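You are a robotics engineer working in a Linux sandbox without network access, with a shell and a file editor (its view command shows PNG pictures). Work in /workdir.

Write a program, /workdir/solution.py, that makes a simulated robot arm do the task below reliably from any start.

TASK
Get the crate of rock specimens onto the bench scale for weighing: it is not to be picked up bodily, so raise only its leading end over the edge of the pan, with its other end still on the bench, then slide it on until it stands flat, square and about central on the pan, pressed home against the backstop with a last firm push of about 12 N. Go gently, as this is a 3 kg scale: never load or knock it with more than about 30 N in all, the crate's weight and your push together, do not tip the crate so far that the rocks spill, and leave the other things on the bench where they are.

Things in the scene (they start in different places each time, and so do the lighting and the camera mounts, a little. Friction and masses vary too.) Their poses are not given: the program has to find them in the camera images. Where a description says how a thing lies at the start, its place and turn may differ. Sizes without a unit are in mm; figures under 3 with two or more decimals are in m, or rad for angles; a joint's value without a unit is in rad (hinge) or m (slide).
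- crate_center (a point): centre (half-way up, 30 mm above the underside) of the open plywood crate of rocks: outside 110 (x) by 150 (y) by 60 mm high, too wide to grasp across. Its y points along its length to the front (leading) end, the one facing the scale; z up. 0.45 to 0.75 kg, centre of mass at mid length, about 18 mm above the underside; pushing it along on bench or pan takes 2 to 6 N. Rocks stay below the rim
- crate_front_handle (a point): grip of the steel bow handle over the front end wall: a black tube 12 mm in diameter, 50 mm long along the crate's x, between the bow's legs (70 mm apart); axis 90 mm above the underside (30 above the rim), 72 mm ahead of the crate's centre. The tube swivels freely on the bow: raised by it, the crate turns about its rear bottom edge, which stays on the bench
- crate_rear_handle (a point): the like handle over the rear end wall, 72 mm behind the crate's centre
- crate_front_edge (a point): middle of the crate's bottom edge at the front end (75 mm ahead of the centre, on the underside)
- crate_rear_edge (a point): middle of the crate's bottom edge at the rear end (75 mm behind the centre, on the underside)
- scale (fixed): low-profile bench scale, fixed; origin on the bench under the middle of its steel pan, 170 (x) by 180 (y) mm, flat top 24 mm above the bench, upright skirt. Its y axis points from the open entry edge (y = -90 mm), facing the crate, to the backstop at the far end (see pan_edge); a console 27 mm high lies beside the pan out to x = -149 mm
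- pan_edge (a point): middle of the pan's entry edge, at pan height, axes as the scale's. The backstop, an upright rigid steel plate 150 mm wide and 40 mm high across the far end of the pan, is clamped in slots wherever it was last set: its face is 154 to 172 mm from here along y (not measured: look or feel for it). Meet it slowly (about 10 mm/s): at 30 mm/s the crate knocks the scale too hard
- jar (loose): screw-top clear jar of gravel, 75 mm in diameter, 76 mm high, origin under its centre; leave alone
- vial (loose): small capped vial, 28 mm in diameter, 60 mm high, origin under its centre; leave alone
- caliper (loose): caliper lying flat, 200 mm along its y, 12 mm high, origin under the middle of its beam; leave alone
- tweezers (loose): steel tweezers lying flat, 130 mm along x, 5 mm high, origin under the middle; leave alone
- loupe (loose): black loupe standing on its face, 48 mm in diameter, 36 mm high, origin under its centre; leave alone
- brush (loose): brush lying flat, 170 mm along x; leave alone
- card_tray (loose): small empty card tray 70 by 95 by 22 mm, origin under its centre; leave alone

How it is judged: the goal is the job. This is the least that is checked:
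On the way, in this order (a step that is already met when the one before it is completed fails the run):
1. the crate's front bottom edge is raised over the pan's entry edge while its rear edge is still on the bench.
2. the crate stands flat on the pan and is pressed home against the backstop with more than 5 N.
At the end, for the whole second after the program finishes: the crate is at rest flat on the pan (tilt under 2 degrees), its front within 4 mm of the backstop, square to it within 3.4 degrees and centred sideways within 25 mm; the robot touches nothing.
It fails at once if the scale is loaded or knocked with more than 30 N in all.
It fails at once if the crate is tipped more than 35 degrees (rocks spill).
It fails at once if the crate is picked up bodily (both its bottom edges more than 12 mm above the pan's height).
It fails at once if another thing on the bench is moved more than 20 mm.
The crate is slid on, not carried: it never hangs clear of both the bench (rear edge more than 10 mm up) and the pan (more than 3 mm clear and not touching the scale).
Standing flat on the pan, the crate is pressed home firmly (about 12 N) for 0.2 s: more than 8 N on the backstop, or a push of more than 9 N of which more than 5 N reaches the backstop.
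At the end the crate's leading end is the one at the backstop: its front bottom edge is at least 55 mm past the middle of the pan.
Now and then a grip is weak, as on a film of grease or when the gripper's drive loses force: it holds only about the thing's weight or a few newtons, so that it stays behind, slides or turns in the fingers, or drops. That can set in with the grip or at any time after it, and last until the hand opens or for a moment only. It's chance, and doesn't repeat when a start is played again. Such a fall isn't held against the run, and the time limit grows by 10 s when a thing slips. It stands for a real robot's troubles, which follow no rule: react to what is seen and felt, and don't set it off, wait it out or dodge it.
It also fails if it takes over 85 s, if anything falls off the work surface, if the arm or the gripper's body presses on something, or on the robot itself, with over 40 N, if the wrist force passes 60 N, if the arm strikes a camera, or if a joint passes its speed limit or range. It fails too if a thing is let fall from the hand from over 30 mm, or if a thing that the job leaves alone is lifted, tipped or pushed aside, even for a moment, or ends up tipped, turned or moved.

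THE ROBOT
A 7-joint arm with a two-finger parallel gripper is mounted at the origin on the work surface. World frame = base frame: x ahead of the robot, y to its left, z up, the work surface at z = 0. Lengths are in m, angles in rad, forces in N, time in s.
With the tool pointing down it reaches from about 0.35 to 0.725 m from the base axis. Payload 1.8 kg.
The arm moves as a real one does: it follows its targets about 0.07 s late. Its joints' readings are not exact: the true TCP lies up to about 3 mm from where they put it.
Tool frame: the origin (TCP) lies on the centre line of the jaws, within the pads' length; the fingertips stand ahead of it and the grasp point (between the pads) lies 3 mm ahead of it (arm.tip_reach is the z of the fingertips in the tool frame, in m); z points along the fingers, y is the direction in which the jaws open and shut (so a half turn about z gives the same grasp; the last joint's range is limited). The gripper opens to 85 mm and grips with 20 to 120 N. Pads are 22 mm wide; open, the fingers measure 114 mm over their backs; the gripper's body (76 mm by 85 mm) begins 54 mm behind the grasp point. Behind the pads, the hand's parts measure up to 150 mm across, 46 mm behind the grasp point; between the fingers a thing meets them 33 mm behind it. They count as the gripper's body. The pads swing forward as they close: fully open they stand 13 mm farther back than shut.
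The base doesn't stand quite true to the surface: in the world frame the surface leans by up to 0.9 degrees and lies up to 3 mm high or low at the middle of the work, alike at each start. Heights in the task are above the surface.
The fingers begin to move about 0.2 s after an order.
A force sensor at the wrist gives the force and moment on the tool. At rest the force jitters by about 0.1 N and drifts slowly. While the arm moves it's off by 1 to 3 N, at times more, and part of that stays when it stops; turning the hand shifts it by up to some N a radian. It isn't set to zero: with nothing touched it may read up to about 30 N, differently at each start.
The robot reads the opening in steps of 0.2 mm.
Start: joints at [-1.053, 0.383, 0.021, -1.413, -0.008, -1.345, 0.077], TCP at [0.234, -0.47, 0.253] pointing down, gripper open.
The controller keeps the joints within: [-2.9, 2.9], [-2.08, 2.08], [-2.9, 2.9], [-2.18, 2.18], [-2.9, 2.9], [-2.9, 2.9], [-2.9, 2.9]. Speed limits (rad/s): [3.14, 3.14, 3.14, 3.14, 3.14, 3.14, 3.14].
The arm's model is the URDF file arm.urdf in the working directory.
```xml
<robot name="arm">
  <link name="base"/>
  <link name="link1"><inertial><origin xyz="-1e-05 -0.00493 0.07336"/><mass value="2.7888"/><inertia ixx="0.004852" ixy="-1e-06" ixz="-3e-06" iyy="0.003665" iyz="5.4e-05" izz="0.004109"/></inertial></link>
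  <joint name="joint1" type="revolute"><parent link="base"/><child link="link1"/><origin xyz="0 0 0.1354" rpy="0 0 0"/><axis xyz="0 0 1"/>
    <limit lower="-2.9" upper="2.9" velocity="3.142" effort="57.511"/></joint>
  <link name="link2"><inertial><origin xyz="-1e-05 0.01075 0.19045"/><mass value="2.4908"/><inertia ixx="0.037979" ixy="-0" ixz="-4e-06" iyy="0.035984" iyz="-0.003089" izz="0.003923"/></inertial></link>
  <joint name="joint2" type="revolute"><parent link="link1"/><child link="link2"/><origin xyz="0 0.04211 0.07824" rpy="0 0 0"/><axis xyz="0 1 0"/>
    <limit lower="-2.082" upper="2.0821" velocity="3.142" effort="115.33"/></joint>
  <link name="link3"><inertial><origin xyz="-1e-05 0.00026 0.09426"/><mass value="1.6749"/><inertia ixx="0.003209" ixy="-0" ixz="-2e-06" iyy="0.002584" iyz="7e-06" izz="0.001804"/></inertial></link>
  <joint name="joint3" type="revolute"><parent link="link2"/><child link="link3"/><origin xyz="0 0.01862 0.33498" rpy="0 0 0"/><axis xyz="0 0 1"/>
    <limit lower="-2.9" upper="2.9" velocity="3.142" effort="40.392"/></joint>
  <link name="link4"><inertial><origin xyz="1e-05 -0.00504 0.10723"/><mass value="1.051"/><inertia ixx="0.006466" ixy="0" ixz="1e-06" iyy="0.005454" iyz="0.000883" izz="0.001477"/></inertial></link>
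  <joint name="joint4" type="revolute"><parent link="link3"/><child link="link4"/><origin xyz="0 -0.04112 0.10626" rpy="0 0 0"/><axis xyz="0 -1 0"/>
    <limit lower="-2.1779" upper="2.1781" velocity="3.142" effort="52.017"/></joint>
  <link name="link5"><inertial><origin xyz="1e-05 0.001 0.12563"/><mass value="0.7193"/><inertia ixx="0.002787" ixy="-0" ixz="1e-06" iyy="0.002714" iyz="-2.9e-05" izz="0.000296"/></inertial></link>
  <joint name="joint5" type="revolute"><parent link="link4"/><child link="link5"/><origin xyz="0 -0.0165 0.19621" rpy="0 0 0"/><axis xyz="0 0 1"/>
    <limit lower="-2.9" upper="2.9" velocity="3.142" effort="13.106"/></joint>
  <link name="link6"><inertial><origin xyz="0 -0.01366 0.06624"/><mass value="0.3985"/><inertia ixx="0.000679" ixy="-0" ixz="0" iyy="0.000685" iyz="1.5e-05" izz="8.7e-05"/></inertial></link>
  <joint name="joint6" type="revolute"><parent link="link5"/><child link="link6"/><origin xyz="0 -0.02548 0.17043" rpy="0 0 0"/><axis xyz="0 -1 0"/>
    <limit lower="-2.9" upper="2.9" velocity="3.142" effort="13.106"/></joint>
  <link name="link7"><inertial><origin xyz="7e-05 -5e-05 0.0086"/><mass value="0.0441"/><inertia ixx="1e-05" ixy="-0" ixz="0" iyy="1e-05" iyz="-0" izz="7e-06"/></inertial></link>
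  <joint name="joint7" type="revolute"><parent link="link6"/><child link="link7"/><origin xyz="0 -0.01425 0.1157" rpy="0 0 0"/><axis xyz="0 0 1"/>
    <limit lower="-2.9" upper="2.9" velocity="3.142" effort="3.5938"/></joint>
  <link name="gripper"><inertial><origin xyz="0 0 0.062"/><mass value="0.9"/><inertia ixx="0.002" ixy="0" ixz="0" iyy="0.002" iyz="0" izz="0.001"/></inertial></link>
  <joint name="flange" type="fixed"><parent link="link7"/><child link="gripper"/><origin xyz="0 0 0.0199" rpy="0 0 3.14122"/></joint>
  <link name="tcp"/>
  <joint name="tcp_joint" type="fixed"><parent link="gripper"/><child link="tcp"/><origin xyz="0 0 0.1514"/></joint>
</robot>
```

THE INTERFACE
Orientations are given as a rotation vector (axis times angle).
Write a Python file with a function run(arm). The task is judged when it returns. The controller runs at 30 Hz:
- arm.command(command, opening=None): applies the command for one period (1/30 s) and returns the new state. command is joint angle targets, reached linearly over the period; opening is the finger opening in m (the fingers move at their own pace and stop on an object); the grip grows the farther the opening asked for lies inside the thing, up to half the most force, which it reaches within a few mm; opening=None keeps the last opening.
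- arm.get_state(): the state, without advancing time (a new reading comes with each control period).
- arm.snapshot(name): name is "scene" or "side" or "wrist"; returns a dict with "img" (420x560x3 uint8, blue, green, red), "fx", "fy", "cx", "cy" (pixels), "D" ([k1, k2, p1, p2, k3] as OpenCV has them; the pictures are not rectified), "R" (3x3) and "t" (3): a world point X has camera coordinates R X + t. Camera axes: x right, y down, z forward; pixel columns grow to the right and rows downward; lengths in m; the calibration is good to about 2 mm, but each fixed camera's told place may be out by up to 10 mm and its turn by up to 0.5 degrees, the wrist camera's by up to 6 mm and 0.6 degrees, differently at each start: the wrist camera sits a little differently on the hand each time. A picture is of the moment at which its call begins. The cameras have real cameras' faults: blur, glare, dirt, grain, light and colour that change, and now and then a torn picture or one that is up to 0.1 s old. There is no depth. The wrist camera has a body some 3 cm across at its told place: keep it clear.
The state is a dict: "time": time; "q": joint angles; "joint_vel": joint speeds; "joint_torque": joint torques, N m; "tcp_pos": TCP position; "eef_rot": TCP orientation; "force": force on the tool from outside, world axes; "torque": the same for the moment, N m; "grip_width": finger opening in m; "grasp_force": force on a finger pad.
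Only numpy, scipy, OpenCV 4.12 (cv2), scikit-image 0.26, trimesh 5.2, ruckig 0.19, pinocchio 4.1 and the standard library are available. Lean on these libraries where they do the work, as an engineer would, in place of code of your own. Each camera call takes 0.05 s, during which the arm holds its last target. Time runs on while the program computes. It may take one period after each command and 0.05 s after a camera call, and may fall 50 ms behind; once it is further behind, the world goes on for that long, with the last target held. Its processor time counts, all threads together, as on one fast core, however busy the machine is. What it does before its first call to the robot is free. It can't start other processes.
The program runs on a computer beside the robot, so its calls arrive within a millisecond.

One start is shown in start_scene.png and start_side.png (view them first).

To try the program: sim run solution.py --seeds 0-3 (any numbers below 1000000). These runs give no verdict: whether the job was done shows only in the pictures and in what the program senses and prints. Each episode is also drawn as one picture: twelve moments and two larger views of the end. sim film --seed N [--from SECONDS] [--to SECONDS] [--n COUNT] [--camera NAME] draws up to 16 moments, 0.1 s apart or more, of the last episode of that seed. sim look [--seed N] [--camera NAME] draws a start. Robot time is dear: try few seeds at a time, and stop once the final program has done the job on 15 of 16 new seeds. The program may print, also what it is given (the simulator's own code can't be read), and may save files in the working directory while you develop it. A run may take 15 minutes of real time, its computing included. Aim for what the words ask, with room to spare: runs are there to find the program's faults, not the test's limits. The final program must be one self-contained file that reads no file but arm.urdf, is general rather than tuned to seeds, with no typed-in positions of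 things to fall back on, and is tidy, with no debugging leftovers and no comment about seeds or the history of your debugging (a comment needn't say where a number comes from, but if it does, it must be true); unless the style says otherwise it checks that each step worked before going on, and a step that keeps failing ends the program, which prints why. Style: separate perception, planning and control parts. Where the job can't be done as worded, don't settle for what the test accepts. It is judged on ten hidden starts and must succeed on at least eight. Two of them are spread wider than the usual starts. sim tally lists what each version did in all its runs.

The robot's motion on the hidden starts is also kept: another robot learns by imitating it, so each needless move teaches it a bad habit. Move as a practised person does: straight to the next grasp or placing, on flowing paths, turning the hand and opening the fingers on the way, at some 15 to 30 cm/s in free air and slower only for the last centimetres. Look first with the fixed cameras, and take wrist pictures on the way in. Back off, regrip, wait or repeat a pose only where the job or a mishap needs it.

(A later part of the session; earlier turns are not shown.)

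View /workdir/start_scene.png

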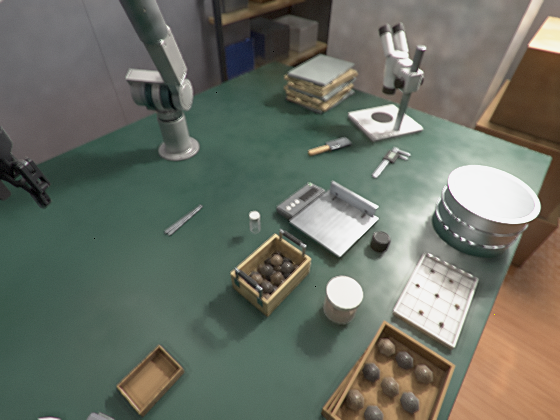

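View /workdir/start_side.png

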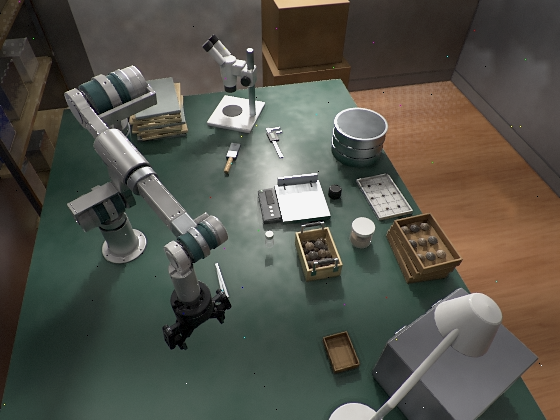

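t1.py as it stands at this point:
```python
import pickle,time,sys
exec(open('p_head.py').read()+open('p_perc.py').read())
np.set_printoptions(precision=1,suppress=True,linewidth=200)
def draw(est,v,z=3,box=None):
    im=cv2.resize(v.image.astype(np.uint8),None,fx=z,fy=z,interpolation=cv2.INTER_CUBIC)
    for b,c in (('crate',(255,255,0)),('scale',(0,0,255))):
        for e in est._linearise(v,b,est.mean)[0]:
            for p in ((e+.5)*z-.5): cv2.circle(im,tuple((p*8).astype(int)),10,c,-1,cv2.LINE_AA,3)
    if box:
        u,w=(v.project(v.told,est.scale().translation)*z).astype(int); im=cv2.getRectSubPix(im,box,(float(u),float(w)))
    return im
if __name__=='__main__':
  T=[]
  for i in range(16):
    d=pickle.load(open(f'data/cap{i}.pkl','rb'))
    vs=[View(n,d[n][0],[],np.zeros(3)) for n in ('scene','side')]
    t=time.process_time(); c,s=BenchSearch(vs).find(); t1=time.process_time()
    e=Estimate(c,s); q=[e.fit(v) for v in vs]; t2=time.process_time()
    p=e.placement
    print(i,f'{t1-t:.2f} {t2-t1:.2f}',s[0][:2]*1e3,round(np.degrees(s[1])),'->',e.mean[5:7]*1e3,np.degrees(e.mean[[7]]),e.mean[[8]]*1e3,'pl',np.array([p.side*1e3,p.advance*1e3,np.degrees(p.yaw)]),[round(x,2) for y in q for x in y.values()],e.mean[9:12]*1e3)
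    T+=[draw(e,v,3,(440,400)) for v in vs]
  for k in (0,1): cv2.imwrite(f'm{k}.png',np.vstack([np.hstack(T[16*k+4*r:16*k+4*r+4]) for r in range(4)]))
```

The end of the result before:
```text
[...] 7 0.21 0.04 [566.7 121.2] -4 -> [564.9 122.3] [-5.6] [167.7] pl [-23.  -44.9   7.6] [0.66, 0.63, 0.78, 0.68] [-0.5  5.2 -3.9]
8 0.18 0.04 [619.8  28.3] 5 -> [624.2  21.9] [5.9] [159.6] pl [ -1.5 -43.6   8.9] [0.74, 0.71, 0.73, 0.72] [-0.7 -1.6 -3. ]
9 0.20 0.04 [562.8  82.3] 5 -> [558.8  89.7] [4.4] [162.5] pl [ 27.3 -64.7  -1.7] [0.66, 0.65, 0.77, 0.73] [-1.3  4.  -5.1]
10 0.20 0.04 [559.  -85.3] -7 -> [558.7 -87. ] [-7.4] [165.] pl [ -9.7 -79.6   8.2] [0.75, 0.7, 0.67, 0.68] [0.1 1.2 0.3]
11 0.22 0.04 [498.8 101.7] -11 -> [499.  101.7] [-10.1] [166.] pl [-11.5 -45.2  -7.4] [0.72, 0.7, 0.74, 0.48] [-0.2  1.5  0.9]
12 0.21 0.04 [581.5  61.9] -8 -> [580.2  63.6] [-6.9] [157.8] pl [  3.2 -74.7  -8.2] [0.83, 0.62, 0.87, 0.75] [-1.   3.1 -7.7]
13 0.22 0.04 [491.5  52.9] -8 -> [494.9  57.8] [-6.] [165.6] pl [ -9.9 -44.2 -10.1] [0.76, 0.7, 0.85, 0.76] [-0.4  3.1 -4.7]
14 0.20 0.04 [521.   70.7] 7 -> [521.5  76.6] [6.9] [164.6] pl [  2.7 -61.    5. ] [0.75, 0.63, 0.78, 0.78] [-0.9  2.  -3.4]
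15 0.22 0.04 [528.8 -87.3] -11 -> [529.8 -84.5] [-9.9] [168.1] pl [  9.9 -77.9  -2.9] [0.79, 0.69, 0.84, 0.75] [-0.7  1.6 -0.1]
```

View /workdir/m0.png

View /workdir/m1.png

```bash
cd /workdir; cat > t2.py <<'E'
from t1 import *
o,l=pickle.load(open('data/close.pkl','rb'))
def hand(s):
    T=pin.SE3(pin.exp3(s['eef_rot']),s['tcp_pos']); w=s['grip_width']/2
    return [(T,((-.014,w-.005,-.03),(.014,w+.014,.025))),(T,((-.014,-w-.014,-.03),(.014,-w+.005,.025))),(T,((-.024,-.075,-.09),(.024,.075,-.018)))]
vs=[View(n,o[0][n],[],np.zeros(3)) for n in ('scene','side')]
e=Estimate(*BenchSearch(vs).find()); [e.fit(v) for v in vs]
T=[]
for x in o[1:]:
    v=View('wrist',x['wrist'],hand(x['state']),np.zeros(3)); t=time.process_time(); q=e.fit(v); p=e.placement
    print(round(time.process_time()-t,3),q,e.mean[:2]*1e3,e.mean[5:7]*1e3,np.degrees(e.mean[[7]]),e.mean[[8]]*1e3,'pl',np.array([p.side*1e3,p.advance*1e3,np.degrees(p.yaw)]),e.mean[9:15]*1e3,e.mean[27:]*1e3)
    T.append(draw(e,v,1.6))
    if len(T)==2:
        g=np.stack(np.meshgrid(np.arange(896)*.0004-.2,.22-np.arange(672)*.0004),-1)
        R=v.sample(v.project(e.camera(v,e.mean),transform(e.scale(),np.dstack([g,np.full(g.shape[:2],.027)])))).astype(np.uint8)
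        for k in range(-20,16,1): cv2.line(R,(500+25*k,0),(500+25*k,15 if k%5 else 40),(0,255,255))
        for k in range(-4,23): cv2.line(R,(0,550-25*k),(15 if k%5 else 40,550-25*k),(0,255,255))
T.append(R)
cv2.imwrite('w.png',np.vstack([np.hstack(T[i:i+2]) for i in (0,2,4)]))
E
OMP_NUM_THREADS=1 python3 t2.py
```

View /workdir/w.png

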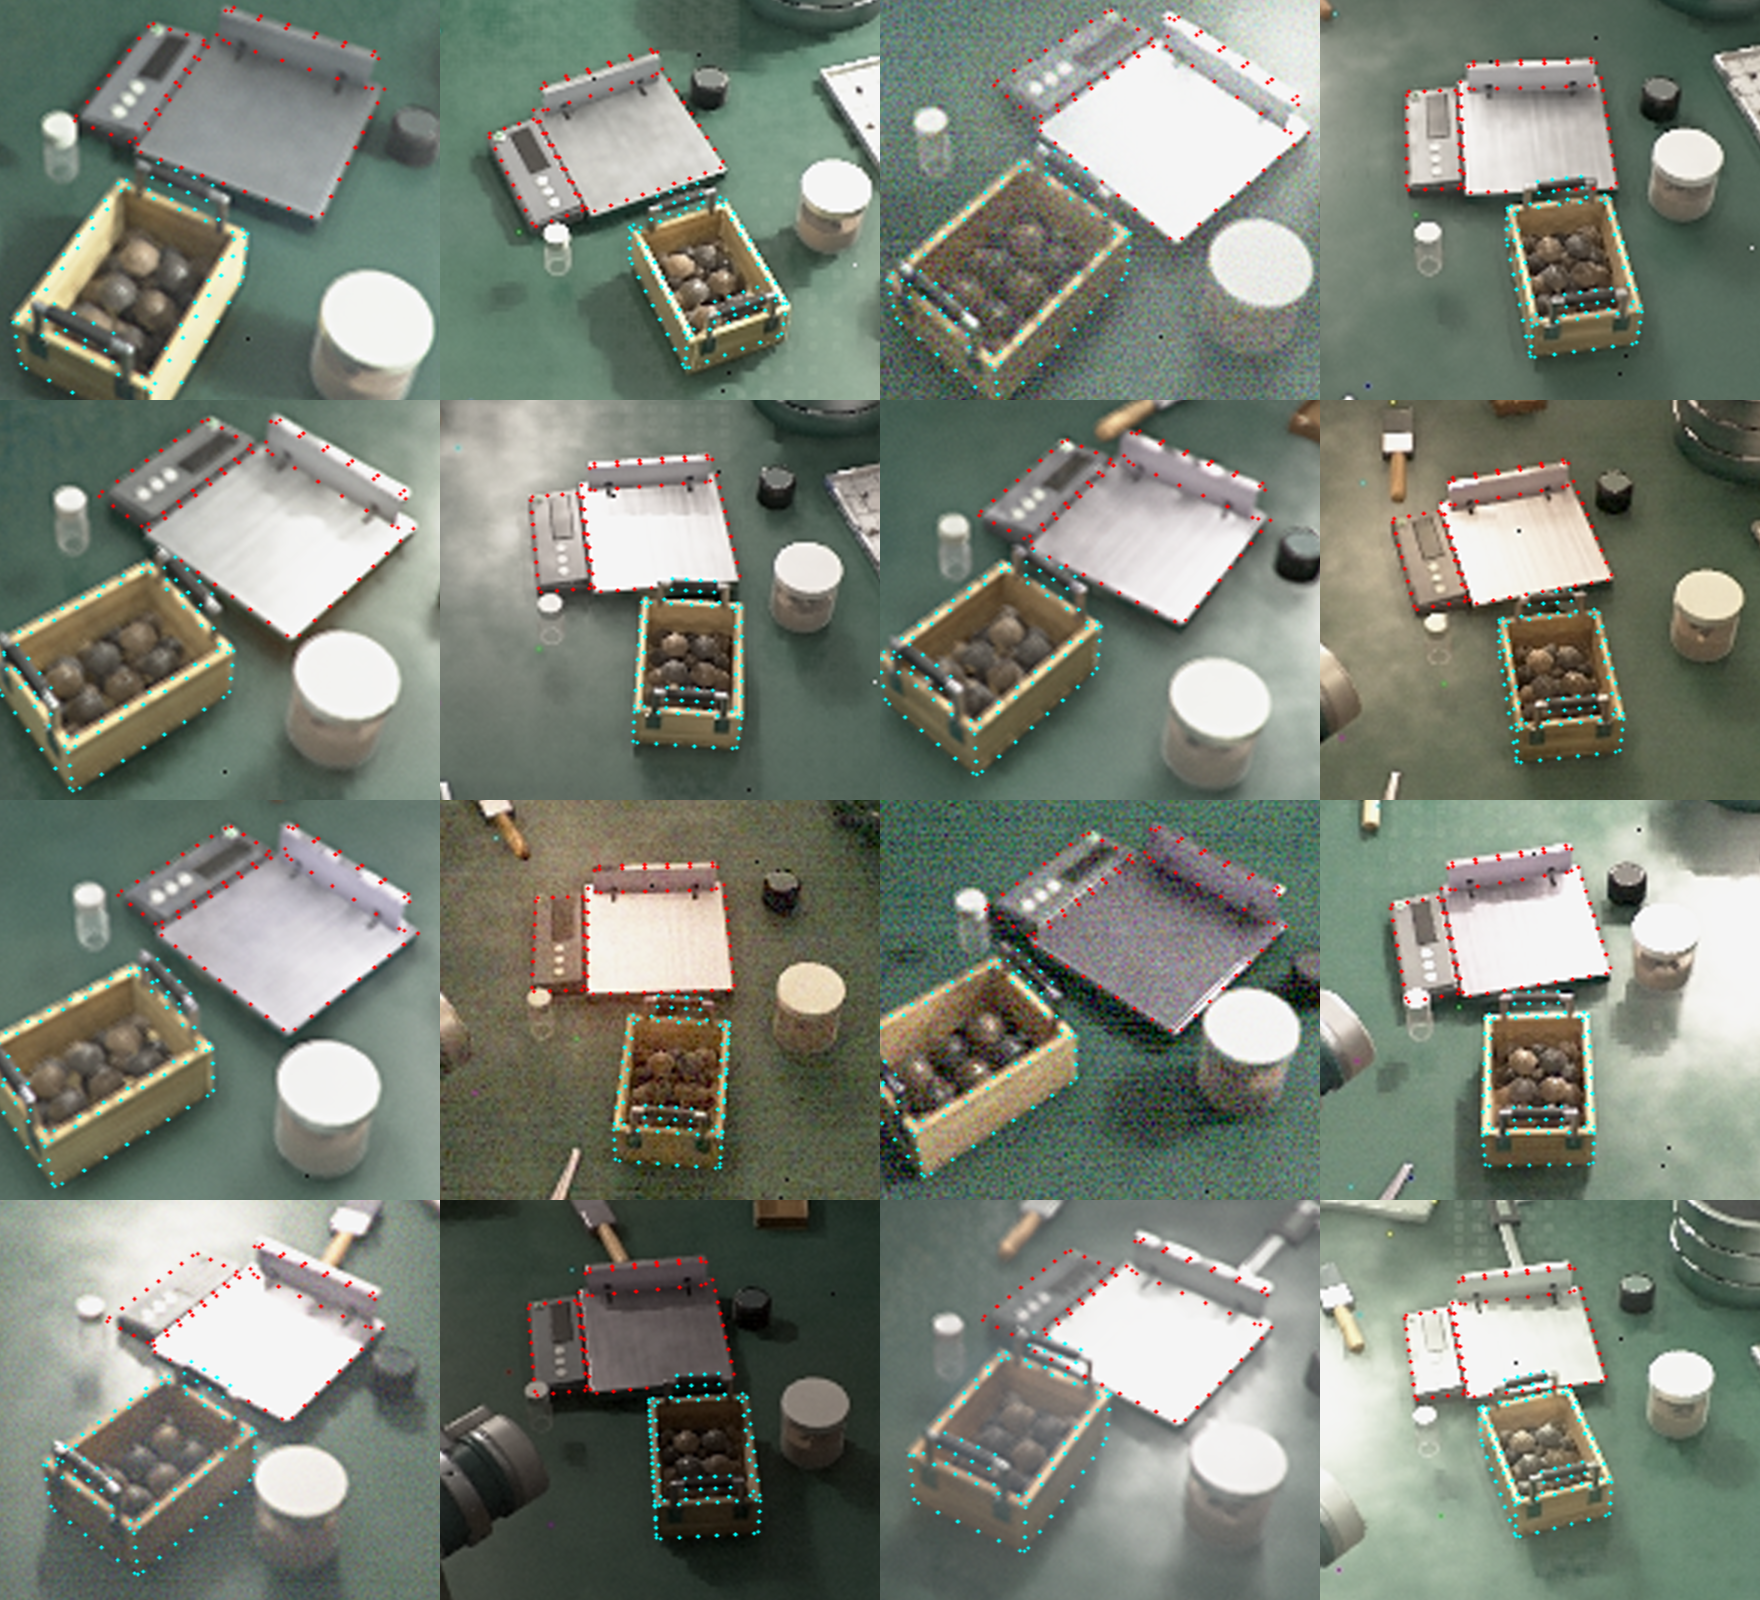

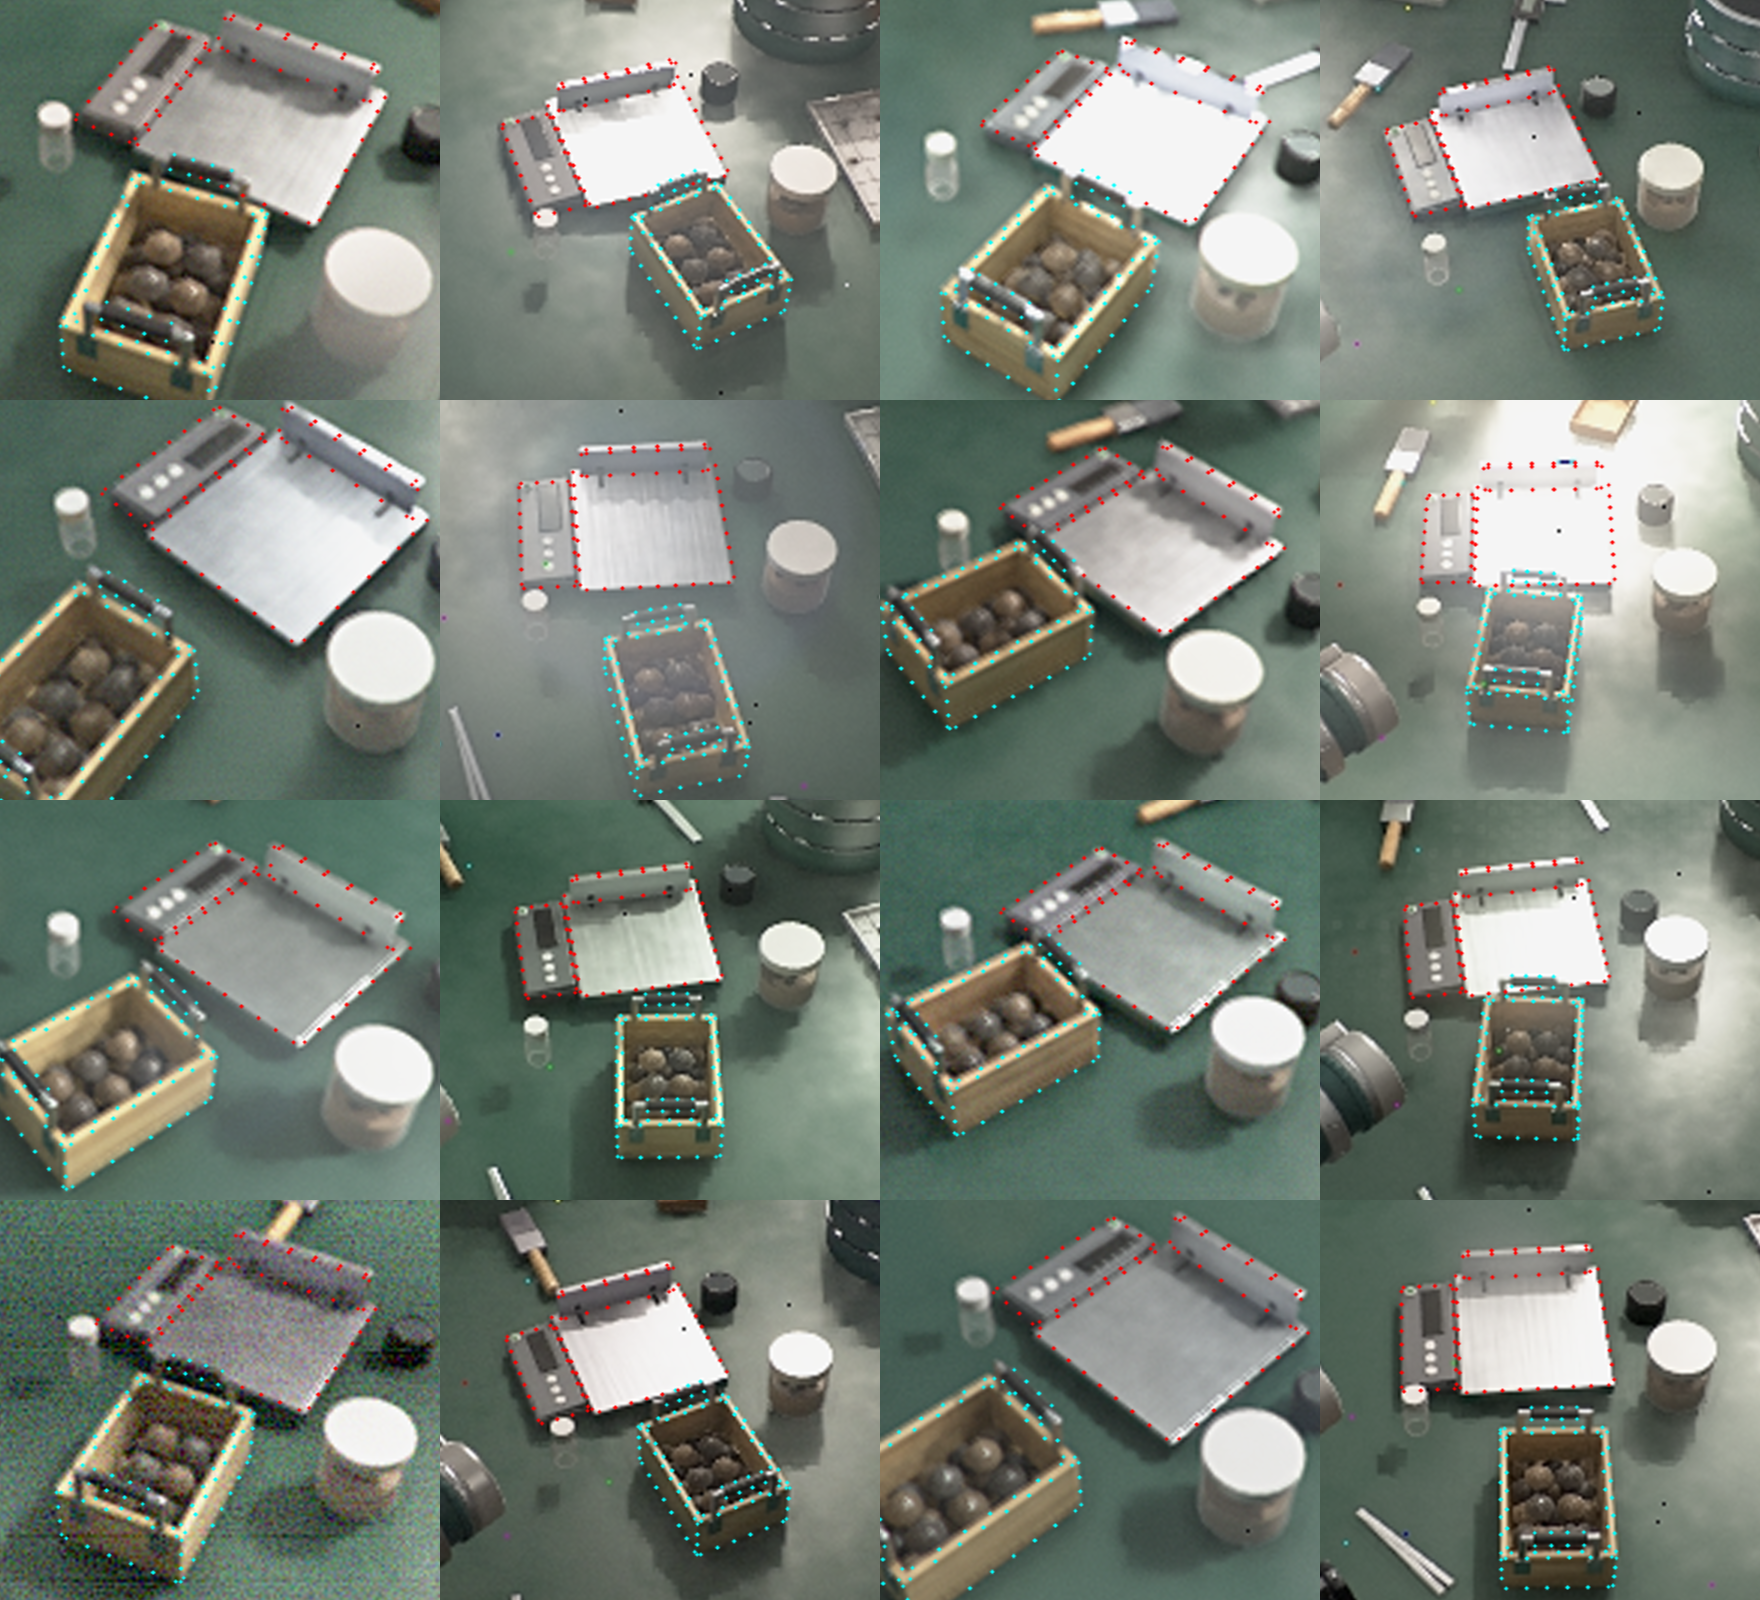

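```text
0.017 {'crate': 0.8661161665188373, 'scale': 0.7090613777805547} [554.2  -6.1] [566.1  64.1] [0.7] [166.] pl [-12.3 -67.1  -7.3] [ -1.4   5.2 -12.7   0.1  -0.1   0. ] [ 0.8 -0.9 -0.5  1.9 -5.2  3. ]
0.014 {'crate': 0.867364524695386, 'scale': 0.6346884080023245} [554.1  -6.9] [566.4  63.5] [1.] [164.9] pl [-13.1 -67.2  -7.6] [ -1.6   7.6 -12.2   0.3   0.6   0.5] [ 0.5 -0.7 -1.   3.  -3.5  2.8]
0.018 {'crate': 0.8225686658465551, 'scale': 0.7372851511245532} [554.3  -6.9] [566.5  63.6] [1.] [164.8] pl [-13.  -67.3  -7.6] [ -1.5   7.9 -12.7  -0.3  -0.4  -0.6] [ 0.7 -0.6 -0.7  3.6 -3.3  2.8]
0.013 {'crate': 0.7402226311263713, 'scale': 0.0} [552.2  -7.9] [564.4  62.6] [1.] [164.8] pl [-13.  -67.3  -7.6] [ -1.9   8.2 -12.    0.1   0.3   0.2] [ 1.2  1.6  0.3  3.7 -3.5  2.4]
0.012 {'crate': 0.8379216083846031, 'scale': 0.0} [551.7  -7.7] [563.9  62.8] [1.] [164.8] pl [-13.1 -67.3  -7.6] [ -1.8   9.1 -12.2   0.7   0.3  -0.3] [ 0.8  1.8  0.4  3.1 -3.3  1.7]
```

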